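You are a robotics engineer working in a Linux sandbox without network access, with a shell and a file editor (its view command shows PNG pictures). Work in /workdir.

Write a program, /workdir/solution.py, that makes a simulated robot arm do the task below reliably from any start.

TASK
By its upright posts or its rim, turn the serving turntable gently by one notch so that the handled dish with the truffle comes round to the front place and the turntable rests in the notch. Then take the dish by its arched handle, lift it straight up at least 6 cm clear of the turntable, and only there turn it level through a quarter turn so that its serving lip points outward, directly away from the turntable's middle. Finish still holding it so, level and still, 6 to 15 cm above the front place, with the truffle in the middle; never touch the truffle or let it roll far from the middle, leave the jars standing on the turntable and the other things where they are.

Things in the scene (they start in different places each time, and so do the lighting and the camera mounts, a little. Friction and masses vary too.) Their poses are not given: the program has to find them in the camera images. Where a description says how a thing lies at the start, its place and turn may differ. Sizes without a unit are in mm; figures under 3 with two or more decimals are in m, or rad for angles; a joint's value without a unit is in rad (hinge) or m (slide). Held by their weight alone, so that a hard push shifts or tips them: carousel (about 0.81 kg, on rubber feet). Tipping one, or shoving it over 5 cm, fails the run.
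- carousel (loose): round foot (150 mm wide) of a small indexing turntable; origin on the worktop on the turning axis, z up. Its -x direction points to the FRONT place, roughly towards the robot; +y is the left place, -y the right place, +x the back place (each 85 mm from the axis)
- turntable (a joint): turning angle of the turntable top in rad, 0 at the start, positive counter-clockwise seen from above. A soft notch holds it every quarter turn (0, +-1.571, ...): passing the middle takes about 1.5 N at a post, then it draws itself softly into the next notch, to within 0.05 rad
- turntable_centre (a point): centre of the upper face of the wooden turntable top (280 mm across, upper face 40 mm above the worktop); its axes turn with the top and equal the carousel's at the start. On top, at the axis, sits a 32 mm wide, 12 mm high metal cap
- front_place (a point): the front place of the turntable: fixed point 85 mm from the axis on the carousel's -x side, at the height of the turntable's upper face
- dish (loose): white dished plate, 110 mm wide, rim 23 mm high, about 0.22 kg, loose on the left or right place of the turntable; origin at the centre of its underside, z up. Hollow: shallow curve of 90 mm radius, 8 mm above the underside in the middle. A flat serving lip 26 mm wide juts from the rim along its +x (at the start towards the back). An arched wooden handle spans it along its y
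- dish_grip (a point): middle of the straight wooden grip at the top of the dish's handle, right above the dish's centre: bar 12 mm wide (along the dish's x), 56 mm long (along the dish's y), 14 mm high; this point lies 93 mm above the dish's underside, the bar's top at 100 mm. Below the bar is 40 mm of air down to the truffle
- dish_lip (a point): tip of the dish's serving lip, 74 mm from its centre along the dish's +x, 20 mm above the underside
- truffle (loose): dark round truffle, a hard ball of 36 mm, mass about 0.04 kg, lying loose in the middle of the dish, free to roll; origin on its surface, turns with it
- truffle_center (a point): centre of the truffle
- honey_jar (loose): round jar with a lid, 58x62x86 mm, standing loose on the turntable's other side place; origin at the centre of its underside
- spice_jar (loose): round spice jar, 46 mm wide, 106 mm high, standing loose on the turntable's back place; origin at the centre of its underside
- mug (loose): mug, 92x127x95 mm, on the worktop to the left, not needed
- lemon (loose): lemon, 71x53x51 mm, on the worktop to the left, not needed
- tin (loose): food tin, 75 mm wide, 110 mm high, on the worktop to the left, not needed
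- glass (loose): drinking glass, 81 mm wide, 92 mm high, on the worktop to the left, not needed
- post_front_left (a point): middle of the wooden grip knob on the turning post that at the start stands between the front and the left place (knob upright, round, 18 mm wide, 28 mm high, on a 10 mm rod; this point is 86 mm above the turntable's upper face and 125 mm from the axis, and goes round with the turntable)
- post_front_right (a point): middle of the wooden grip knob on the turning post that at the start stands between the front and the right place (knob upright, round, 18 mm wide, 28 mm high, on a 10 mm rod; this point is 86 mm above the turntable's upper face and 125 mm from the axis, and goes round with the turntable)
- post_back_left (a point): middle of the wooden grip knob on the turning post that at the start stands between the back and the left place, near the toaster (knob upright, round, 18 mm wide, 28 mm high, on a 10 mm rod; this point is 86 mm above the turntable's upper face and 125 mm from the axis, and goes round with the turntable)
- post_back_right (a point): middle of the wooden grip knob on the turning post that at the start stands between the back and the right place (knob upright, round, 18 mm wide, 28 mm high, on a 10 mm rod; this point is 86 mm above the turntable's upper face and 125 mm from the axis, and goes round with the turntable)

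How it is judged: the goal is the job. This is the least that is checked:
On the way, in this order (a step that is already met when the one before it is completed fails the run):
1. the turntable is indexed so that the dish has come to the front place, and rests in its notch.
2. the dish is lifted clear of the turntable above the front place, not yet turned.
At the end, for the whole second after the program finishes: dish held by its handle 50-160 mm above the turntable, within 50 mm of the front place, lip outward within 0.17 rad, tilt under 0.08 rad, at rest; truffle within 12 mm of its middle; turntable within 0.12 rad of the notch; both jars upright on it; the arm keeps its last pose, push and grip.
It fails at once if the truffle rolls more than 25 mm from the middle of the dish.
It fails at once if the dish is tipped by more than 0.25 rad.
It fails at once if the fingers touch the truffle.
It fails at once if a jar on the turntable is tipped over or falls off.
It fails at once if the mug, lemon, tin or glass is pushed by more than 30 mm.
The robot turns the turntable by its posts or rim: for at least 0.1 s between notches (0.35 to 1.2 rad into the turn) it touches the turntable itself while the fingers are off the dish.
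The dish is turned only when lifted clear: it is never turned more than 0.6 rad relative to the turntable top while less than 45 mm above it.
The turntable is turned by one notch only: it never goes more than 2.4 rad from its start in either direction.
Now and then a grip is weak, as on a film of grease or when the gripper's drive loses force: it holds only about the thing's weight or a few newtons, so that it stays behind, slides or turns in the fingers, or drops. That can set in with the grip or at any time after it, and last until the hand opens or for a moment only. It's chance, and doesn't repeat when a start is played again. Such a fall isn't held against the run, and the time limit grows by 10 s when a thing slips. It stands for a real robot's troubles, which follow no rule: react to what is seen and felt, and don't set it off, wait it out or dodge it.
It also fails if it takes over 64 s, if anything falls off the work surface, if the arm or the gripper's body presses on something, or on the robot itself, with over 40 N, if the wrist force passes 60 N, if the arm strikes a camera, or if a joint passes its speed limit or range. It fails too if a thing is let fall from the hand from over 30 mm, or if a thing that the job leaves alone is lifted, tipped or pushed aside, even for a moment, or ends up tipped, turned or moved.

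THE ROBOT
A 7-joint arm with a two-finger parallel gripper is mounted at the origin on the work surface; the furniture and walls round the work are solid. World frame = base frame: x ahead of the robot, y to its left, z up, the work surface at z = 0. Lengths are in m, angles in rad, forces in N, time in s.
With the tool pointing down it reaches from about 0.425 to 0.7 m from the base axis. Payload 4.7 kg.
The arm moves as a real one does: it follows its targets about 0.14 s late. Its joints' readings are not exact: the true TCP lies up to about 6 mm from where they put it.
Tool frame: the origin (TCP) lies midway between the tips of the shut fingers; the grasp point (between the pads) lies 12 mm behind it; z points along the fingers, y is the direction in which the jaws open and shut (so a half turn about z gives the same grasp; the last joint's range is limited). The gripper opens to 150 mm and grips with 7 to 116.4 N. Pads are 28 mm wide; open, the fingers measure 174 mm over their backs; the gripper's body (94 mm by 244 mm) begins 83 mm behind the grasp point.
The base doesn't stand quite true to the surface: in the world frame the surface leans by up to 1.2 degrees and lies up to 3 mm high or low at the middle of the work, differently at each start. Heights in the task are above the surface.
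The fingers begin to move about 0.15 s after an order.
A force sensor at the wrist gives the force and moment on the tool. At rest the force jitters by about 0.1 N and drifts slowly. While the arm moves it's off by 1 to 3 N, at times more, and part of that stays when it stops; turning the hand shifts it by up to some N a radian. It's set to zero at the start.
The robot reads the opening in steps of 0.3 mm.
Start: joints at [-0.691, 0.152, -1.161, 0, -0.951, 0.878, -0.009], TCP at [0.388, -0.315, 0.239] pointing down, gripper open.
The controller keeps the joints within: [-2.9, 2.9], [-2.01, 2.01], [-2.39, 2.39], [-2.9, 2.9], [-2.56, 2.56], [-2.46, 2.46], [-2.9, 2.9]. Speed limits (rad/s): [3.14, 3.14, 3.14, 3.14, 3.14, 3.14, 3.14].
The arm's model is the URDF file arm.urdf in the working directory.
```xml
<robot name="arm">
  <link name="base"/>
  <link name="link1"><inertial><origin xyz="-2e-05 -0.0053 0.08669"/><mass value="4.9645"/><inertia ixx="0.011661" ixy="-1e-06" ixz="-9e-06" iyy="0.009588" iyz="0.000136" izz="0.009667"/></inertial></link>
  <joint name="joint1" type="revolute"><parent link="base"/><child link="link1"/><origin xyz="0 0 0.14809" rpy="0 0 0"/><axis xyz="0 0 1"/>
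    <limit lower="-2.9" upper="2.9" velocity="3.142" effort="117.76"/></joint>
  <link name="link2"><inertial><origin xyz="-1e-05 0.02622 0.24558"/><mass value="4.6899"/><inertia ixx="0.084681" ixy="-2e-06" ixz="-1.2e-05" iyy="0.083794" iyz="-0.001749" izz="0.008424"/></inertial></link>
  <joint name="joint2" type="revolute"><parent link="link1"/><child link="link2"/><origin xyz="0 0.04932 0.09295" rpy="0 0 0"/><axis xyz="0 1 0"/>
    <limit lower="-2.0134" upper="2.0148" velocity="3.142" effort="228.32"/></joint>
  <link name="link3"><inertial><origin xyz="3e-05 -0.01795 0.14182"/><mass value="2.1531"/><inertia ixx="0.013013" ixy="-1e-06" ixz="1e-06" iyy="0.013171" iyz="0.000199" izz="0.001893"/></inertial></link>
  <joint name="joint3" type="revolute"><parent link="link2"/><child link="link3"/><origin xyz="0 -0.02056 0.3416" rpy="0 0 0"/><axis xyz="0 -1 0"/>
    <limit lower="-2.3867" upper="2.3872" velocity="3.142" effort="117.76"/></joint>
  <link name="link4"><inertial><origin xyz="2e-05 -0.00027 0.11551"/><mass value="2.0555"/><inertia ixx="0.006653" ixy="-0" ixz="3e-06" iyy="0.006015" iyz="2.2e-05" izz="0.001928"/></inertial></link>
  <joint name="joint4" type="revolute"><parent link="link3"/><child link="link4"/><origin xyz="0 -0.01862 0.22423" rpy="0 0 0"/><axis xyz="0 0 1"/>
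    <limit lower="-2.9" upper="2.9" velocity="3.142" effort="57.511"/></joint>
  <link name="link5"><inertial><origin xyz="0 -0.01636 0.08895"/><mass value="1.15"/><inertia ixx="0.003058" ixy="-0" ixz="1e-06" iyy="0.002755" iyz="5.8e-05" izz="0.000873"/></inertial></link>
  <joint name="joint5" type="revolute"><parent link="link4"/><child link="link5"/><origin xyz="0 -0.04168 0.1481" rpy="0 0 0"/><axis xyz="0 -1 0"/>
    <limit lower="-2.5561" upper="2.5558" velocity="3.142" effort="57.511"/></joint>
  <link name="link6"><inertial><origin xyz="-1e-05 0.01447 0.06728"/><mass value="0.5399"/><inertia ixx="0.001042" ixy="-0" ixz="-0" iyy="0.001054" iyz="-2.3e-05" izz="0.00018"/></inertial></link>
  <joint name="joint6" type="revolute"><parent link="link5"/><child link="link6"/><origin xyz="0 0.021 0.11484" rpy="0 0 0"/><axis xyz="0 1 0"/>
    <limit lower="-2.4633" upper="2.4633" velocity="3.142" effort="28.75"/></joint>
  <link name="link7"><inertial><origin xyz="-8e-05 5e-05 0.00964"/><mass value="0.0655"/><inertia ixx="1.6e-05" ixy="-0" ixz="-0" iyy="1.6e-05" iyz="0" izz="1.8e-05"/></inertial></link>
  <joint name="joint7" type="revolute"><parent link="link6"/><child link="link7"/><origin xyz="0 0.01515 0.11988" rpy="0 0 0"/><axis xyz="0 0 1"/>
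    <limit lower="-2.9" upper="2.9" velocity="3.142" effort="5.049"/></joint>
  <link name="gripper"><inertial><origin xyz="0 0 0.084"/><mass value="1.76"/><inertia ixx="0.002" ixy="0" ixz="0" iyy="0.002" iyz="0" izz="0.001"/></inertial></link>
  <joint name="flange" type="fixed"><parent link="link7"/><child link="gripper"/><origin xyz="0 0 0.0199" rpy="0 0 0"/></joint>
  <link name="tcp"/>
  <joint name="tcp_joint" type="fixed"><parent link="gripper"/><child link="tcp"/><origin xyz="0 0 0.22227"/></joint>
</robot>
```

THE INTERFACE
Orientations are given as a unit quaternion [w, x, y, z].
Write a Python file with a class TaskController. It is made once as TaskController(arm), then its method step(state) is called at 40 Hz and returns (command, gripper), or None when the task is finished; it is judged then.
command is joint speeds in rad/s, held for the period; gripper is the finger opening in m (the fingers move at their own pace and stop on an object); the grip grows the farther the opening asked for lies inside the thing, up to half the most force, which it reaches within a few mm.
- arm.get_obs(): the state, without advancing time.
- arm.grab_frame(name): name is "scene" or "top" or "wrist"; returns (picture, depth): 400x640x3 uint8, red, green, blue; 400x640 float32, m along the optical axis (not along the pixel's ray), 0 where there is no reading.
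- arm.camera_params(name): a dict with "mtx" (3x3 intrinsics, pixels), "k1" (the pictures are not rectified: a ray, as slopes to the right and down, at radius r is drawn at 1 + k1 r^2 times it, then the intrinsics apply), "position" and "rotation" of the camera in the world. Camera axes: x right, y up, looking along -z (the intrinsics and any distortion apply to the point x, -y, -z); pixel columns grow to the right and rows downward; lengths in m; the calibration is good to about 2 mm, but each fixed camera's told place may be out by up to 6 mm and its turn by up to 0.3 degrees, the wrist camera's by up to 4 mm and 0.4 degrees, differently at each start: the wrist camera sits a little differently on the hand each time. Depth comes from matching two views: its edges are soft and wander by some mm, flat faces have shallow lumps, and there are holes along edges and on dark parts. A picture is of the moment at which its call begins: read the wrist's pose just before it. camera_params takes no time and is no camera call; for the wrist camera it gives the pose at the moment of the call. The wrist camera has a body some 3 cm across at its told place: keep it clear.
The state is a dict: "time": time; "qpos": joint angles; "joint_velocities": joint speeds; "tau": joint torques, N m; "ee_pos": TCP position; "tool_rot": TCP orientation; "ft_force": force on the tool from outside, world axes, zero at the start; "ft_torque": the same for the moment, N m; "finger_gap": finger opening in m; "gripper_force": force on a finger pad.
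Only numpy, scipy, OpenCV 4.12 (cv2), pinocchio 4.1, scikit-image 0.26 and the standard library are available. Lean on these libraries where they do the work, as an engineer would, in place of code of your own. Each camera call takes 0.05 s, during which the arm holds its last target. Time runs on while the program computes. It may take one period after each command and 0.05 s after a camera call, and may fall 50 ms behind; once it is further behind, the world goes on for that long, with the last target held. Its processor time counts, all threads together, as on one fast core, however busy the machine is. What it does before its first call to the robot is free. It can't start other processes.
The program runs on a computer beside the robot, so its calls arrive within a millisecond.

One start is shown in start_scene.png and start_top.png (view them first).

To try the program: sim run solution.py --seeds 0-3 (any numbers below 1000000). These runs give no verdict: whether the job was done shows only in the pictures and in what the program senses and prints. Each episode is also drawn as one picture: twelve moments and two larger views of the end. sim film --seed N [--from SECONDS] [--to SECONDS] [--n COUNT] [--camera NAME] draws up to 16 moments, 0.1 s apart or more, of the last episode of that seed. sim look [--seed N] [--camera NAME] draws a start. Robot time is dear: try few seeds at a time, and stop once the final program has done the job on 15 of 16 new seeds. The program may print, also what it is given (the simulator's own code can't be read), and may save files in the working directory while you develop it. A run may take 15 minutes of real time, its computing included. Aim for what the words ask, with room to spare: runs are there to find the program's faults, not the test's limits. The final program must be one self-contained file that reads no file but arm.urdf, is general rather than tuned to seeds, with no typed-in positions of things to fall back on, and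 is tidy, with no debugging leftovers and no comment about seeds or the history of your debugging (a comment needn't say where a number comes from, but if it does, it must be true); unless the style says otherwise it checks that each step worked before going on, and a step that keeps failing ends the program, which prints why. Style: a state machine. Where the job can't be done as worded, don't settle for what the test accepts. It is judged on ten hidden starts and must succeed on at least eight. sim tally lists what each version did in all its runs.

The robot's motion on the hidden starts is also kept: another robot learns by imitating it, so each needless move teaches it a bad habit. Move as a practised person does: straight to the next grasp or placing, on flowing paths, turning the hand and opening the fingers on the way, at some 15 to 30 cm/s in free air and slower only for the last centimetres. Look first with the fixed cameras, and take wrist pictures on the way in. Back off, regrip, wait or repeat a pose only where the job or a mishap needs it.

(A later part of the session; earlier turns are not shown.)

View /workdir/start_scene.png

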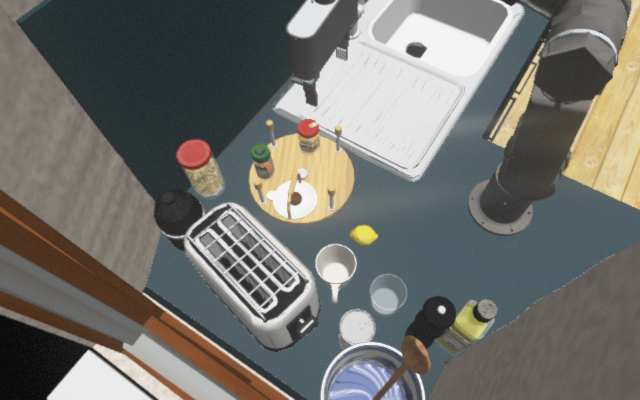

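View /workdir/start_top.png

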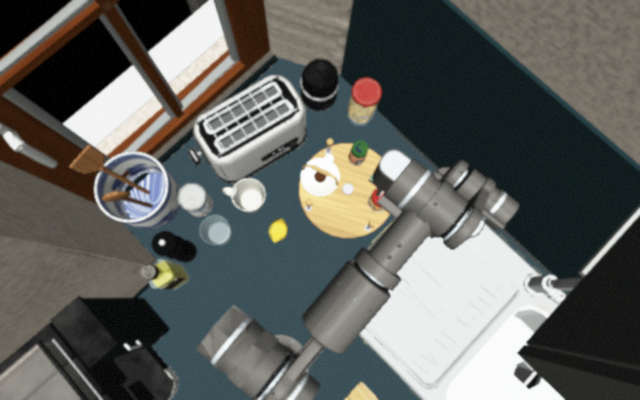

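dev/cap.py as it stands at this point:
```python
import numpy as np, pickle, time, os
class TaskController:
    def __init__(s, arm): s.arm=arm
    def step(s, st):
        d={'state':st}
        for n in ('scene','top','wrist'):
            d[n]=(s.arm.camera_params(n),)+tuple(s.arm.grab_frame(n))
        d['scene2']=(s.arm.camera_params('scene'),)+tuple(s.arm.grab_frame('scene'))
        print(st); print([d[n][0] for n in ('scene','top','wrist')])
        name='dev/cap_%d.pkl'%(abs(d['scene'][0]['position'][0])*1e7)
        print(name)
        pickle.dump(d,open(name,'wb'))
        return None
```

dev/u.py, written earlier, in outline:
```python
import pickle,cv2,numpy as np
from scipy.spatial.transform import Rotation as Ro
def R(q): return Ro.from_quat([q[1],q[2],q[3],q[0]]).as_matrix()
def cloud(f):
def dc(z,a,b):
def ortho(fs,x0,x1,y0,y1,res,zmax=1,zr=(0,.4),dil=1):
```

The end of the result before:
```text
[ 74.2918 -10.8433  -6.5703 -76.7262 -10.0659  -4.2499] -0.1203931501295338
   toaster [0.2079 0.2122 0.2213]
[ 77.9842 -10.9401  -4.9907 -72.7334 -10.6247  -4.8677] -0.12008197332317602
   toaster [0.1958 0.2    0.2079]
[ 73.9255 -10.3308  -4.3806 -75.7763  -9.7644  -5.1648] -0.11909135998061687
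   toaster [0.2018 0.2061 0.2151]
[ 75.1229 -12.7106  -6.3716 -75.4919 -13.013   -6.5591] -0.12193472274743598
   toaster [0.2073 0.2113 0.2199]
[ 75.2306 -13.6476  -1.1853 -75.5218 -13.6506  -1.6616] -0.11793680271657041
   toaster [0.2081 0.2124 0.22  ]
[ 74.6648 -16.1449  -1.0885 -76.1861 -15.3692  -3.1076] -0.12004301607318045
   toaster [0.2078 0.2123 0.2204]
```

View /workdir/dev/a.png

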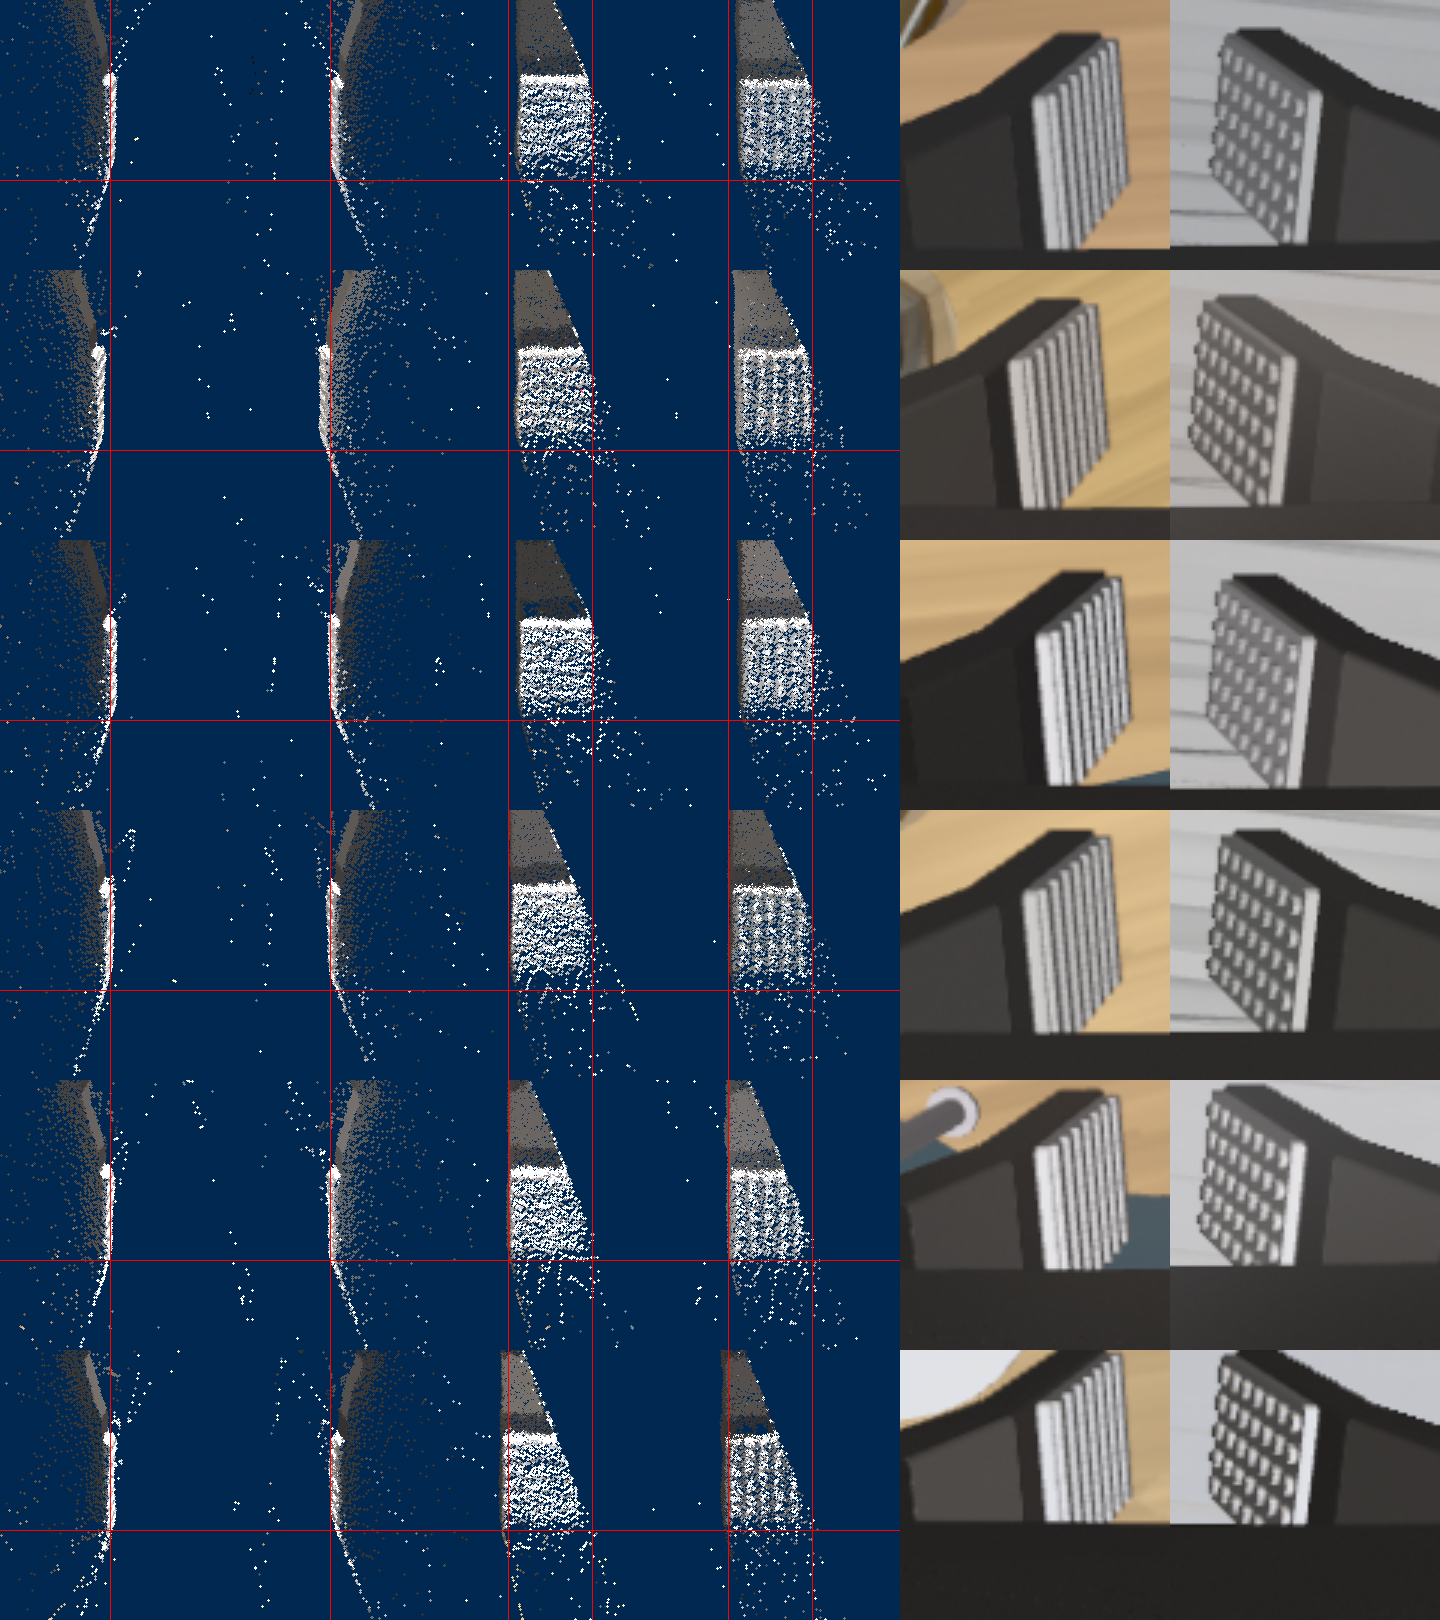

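```bash
cd /workdir; sed -i '/print(st)/d' dev/cap.py; sim run dev/cap.py --seeds 6-21 > dev/o.txt; cd dev; i=6; for f in $(grep -o 'cap_[0-9]*.pkl' o.txt); do mv $f s$i.pkl; i=$((i+1)); done
cat > v.py <<'E'
from u import *
D=[pickle.load(open(f's{i}.pkl','rb')) for i in range(22)]
t=[np.hstack([cv2.resize(d['scene'][1][80:280,200:400,::-1],(230,230)),cv2.resize(d['wrist'][1][:300,:330,::-1],(250,230))]) for d in D[2:]]
cv2.imwrite('a.png',np.vstack([np.hstack(t[i:i+4]) for i in range(0,20,4)]))
cv2.imwrite('b.png',np.vstack([np.hstack([ortho([d['scene'],d['top']],.3,.8,-.4,.25,.0017,zmax=.26,zr=(0.0,.25),dil=2)[:,382:] for d in D[i:i+5]]) for i in range(2,22,5)]))
print(np.array([d['state']['qpos'] for d in D])-[-0.691, 0.152, -1.161, 0, -0.951, 0.878, -0.009])
E
python v.py
```

View /workdir/dev/a.png

View /workdir/dev/b.png

```text
[[ 0.0051  0.007  -0.0107  0.0045 -0.0055 -0.0003 -0.0003]
 [-0.0057  0.0071 -0.0108  0.0045 -0.0055  0.0015 -0.0003]
 [ 0.0052  0.007  -0.0107  0.0045 -0.0055 -0.0011 -0.0009]
 [ 0.0052  0.0071 -0.0106  0.0044 -0.0053 -0.003  -0.0008]
 [-0.0057  0.0063  0.0001  0.0045 -0.0052  0.003  -0.0003]
 [ 0.0052  0.007  -0.0107  0.0044 -0.0054  0.0008 -0.0012]
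 [-0.0055  0.007  -0.0108  0.0045 -0.0055  0.0024 -0.0004]
 [ 0.0052  0.007  -0.0107  0.0044 -0.0054 -0.0034 -0.0022]
 [-0.0048  0.0063  0.      0.0045 -0.0053  0.0031 -0.0003]
 [-0.0058  0.007  -0.0107  0.0045 -0.0055 -0.0021 -0.0003]
 [-0.0021  0.0071 -0.0108  0.0045 -0.0055  0.0035 -0.0004]
 [-0.0018  0.0064  0.      0.0044 -0.0051  0.0024 -0.0003]
 [-0.0018  0.0071 -0.0107  0.0045 -0.0055 -0.0034 -0.0003]
 [-0.0028  0.007  -0.0107  0.0045 -0.0054  0.0019 -0.0004]
 [-0.0018  0.0064  0.      0.0045 -0.0051  0.0009 -0.0003]
 [ 0.0051  0.007  -0.0108  0.0045 -0.0055 -0.0009 -0.001 ]
 [-0.0057  0.0064  0.0001  0.0044 -0.0052  0.0024 -0.0003]
 [ 0.0051  0.007  -0.0107  0.0045 -0.0054 -0.     -0.0009]
 [ 0.0052  0.0071 -0.0106  0.0044 -0.0054 -0.0033 -0.0003]
 [ 0.0051  0.007  -0.0107  0.0045 -0.0054 -0.0031 -0.001 ]
 [-0.0045  0.0071 -0.0106  0.0045 -0.0055 -0.003  -0.0004]
 [-0.0058  0.007  -0.0107  0.0045 -0.0055 -0.0012  0.0002]]
```

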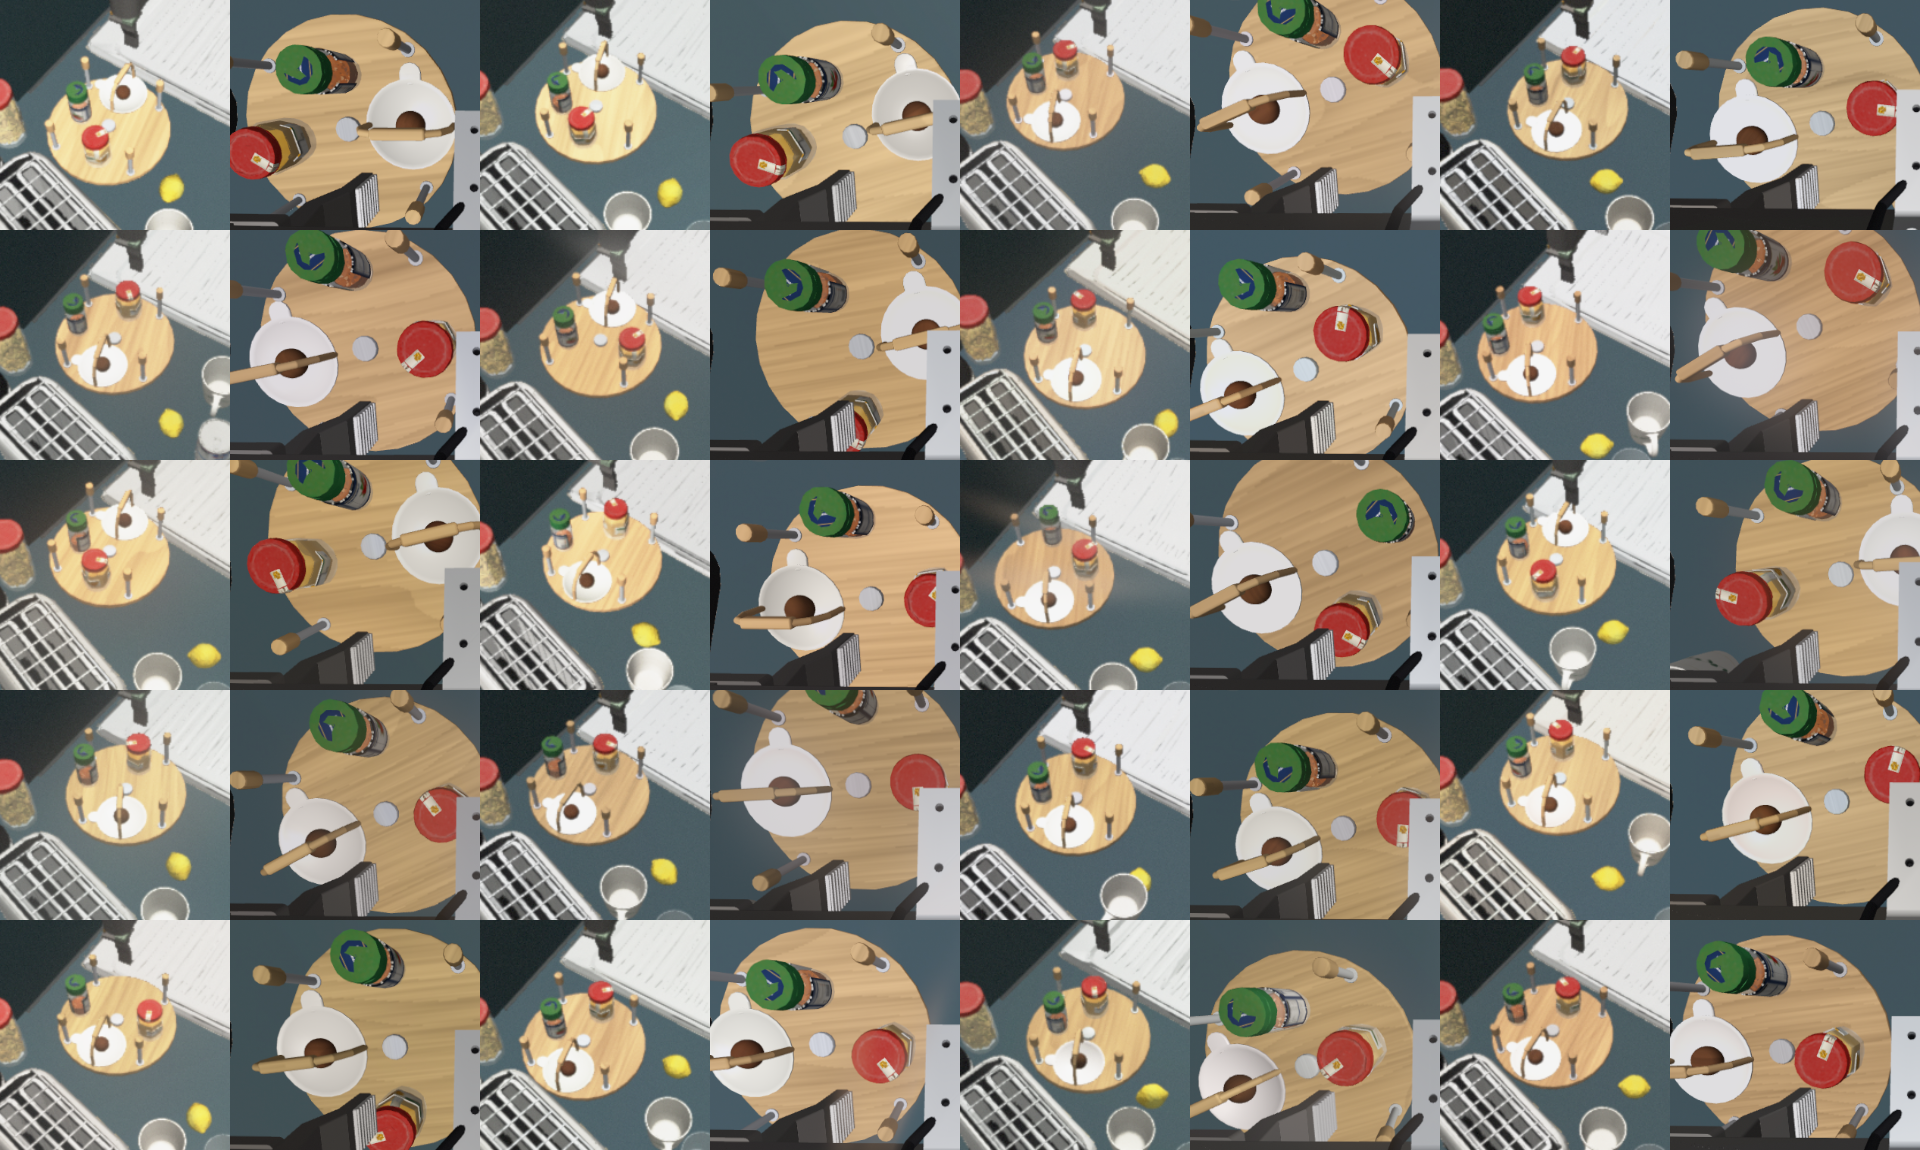

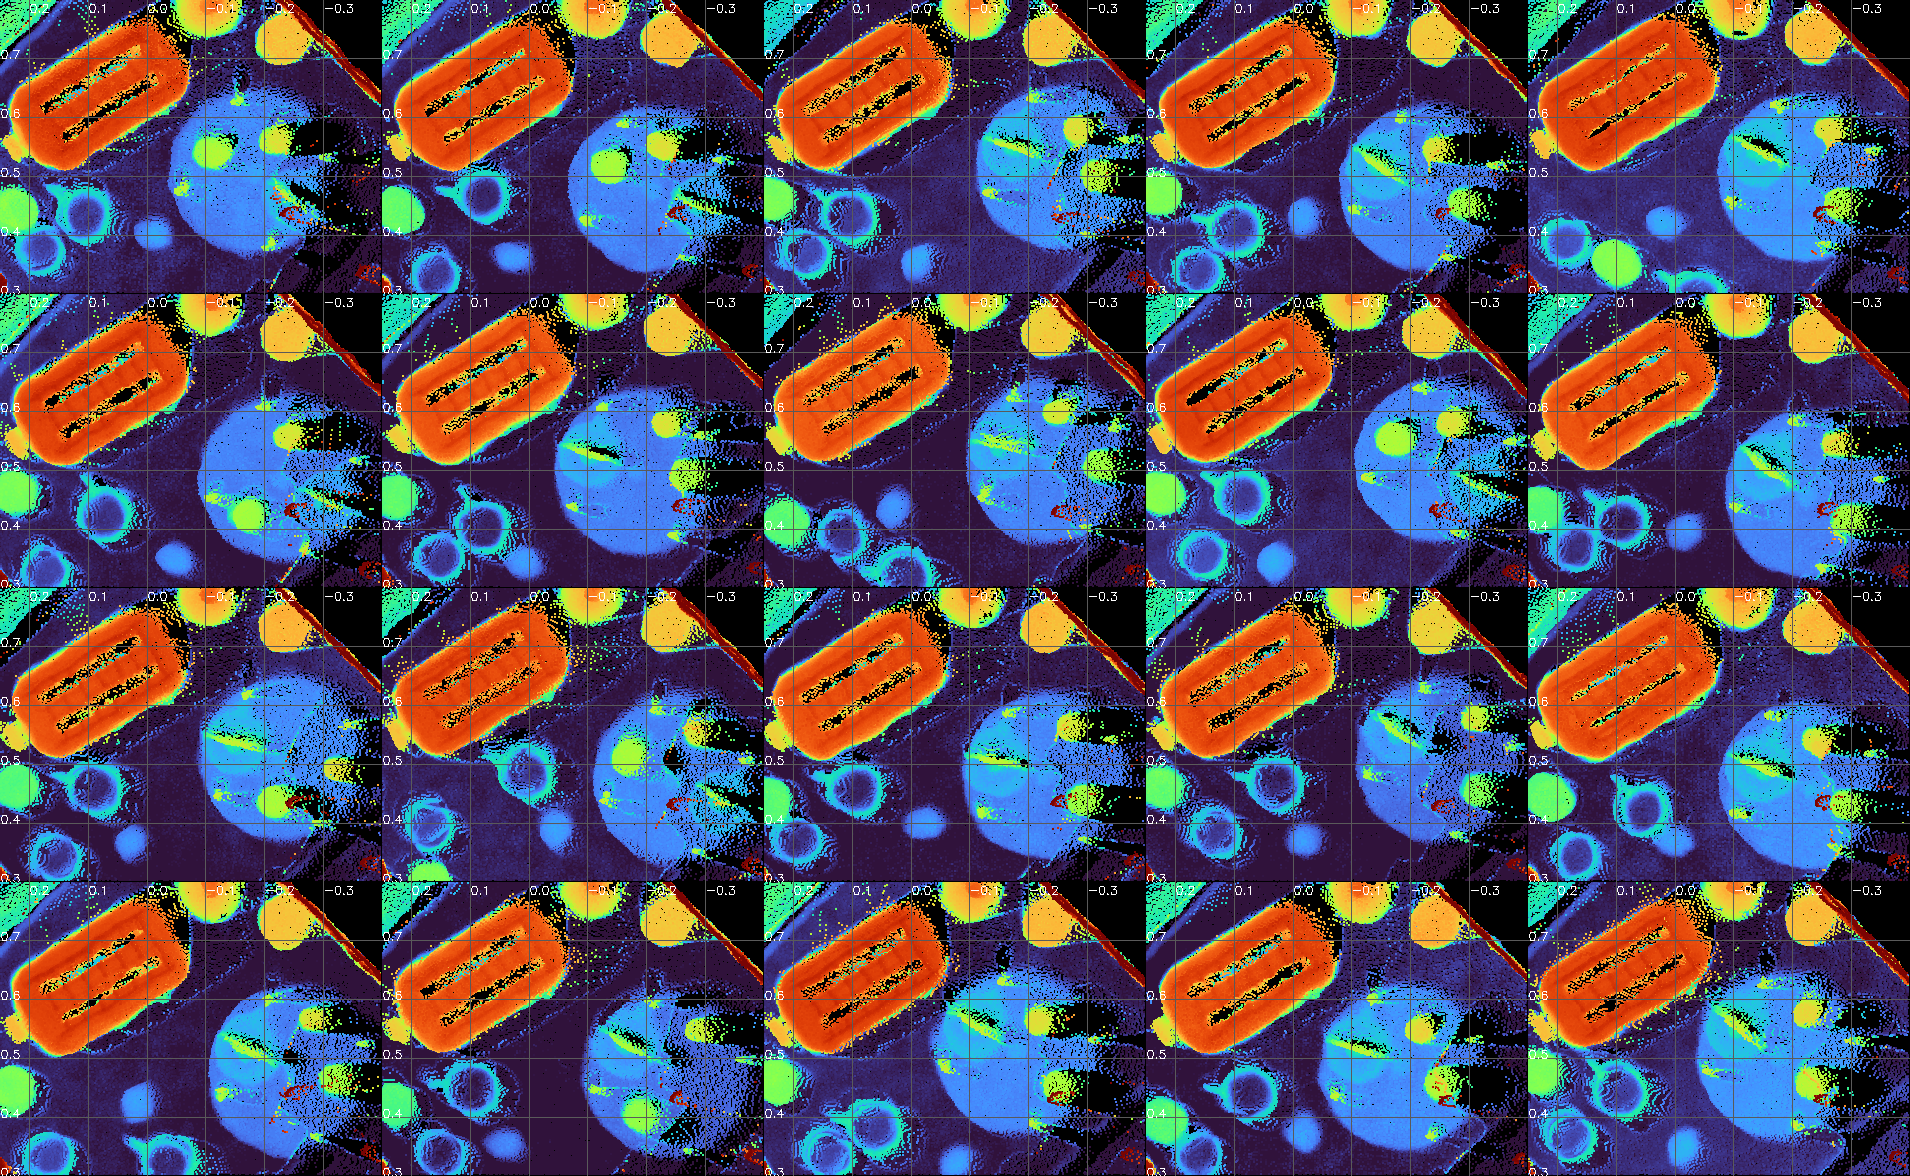

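```bash
cd /workdir/dev; ls; cat > v.py <<'E'
from u import *
log,fr=pickle.load(open('probe.pkl','rb'))
f=fr[4][1];P=cloud(f);hsv=cv2.cvtColor(f[1],cv2.COLOR_RGB2HSV)
w=(hsv[...,1]>60)&(hsv[...,0]>8)&(hsv[...,0]<25)&(abs(P[...,2]-.038)<.006)&(f[2]>0)
Q=P[w];c=Q.mean(0);n=np.linalg.svd(Q-c,full_matrices=False)[2][2];n*=np.sign(n[2]);H=(P-c)@n
k=(np.hypot(P[...,0]-.425,P[...,1]+.278)<.062)&(hsv[...,1]<40)&(H>.004)&(H<.03)&(f[2]>0)
(cx,cy),r=cv2.minEnclosingCircle(P[k&(H>.02)][:,:2].astype(np.float32));print(cx,cy,r,n)
k=(np.hypot(P[...,0]-cx,P[...,1]-cy)<.08)&(H<.11)&(f[2]>0)
a=np.full((900,1500,3),(80,40,0),np.uint8)
for q,h,c in zip(P[k],H[k],f[1][k]): a[int(850-h*7500),int(np.hypot(q[0]-cx,q[1]-cy)*7500)]=c[::-1]
for i in range(9): cv2.line(a,(75*i,0),(75*i,900),(0,0,200))
for i in range(11): cv2.line(a,(0,850-75*i),(600,850-75*i),(0,0,200))
a[:,600:]=cv2.resize(f[1][20:220,435:635,::-1],(900,900),interpolation=cv2.INTER_NEAREST)
cv2.imwrite('a.png',a)
D=[pickle.load(open(f's{i}.pkl','rb')) for i in range(22)]
for d in D:
    o=[]
    for nm in ('scene','wrist'):
        f=d[nm];P=cloud(f);hsv=cv2.cvtColor(f[1],cv2.COLOR_RGB2HSV);k=(np.hypot(P[...,0]-.5,P[...,1]+.21)<.11)&(f[2]>0)
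        z=np.median(P[k][:,2][P[k][:,2]<.05]);wood=k&(abs(P[...,2]-z)<.003);wh=k&(abs(P[...,2]-z-.018)<.005)&(hsv[...,1]<40)
        o+=[np.percentile(hsv[wood],[5,95],axis=0).T.astype(int).ravel(),np.percentile(hsv[wh],[15,85],axis=0).T.astype(int)[1:].ravel()]
    print(*o)
E
python v.py
```

View /workdir/dev/a.png

```text
a.png
b.png
cap.py
o.txt
probe.pkl
probe.py
s0.pkl
s1.pkl
s10.pkl
s11.pkl
s12.pkl
s13.pkl
s14.pkl
s15.pkl
s16.pkl
s17.pkl
s18.pkl
s19.pkl
s2.pkl
s20.pkl
s21.pkl
s3.pkl
s4.pkl
s5.pkl
s6.pkl
s7.pkl
s8.pkl
s9.pkl
u.py
v.py
0.42589887976646423 -0.2809584438800812 0.05985160917043686 [ 0.0098 -0.0209  0.9997]
Traceback (most recent call last):
  File "/workdir/dev/v.py", line 10, in <module>
    for q,h,c in zip(P[k],H[k],f[1][k]): a[int(850-h*7500),int(np.hypot(q[0]-cx,q[1]-cy)*7500)]=c[::-1]
                                         ~^^^^^^^^^^^^^^^^^^^^^^^^^^^^^^^^^^^^^^^^^^^^^^^^^^^^^
IndexError: index 915 is out of bounds for axis 0 with size 900
```

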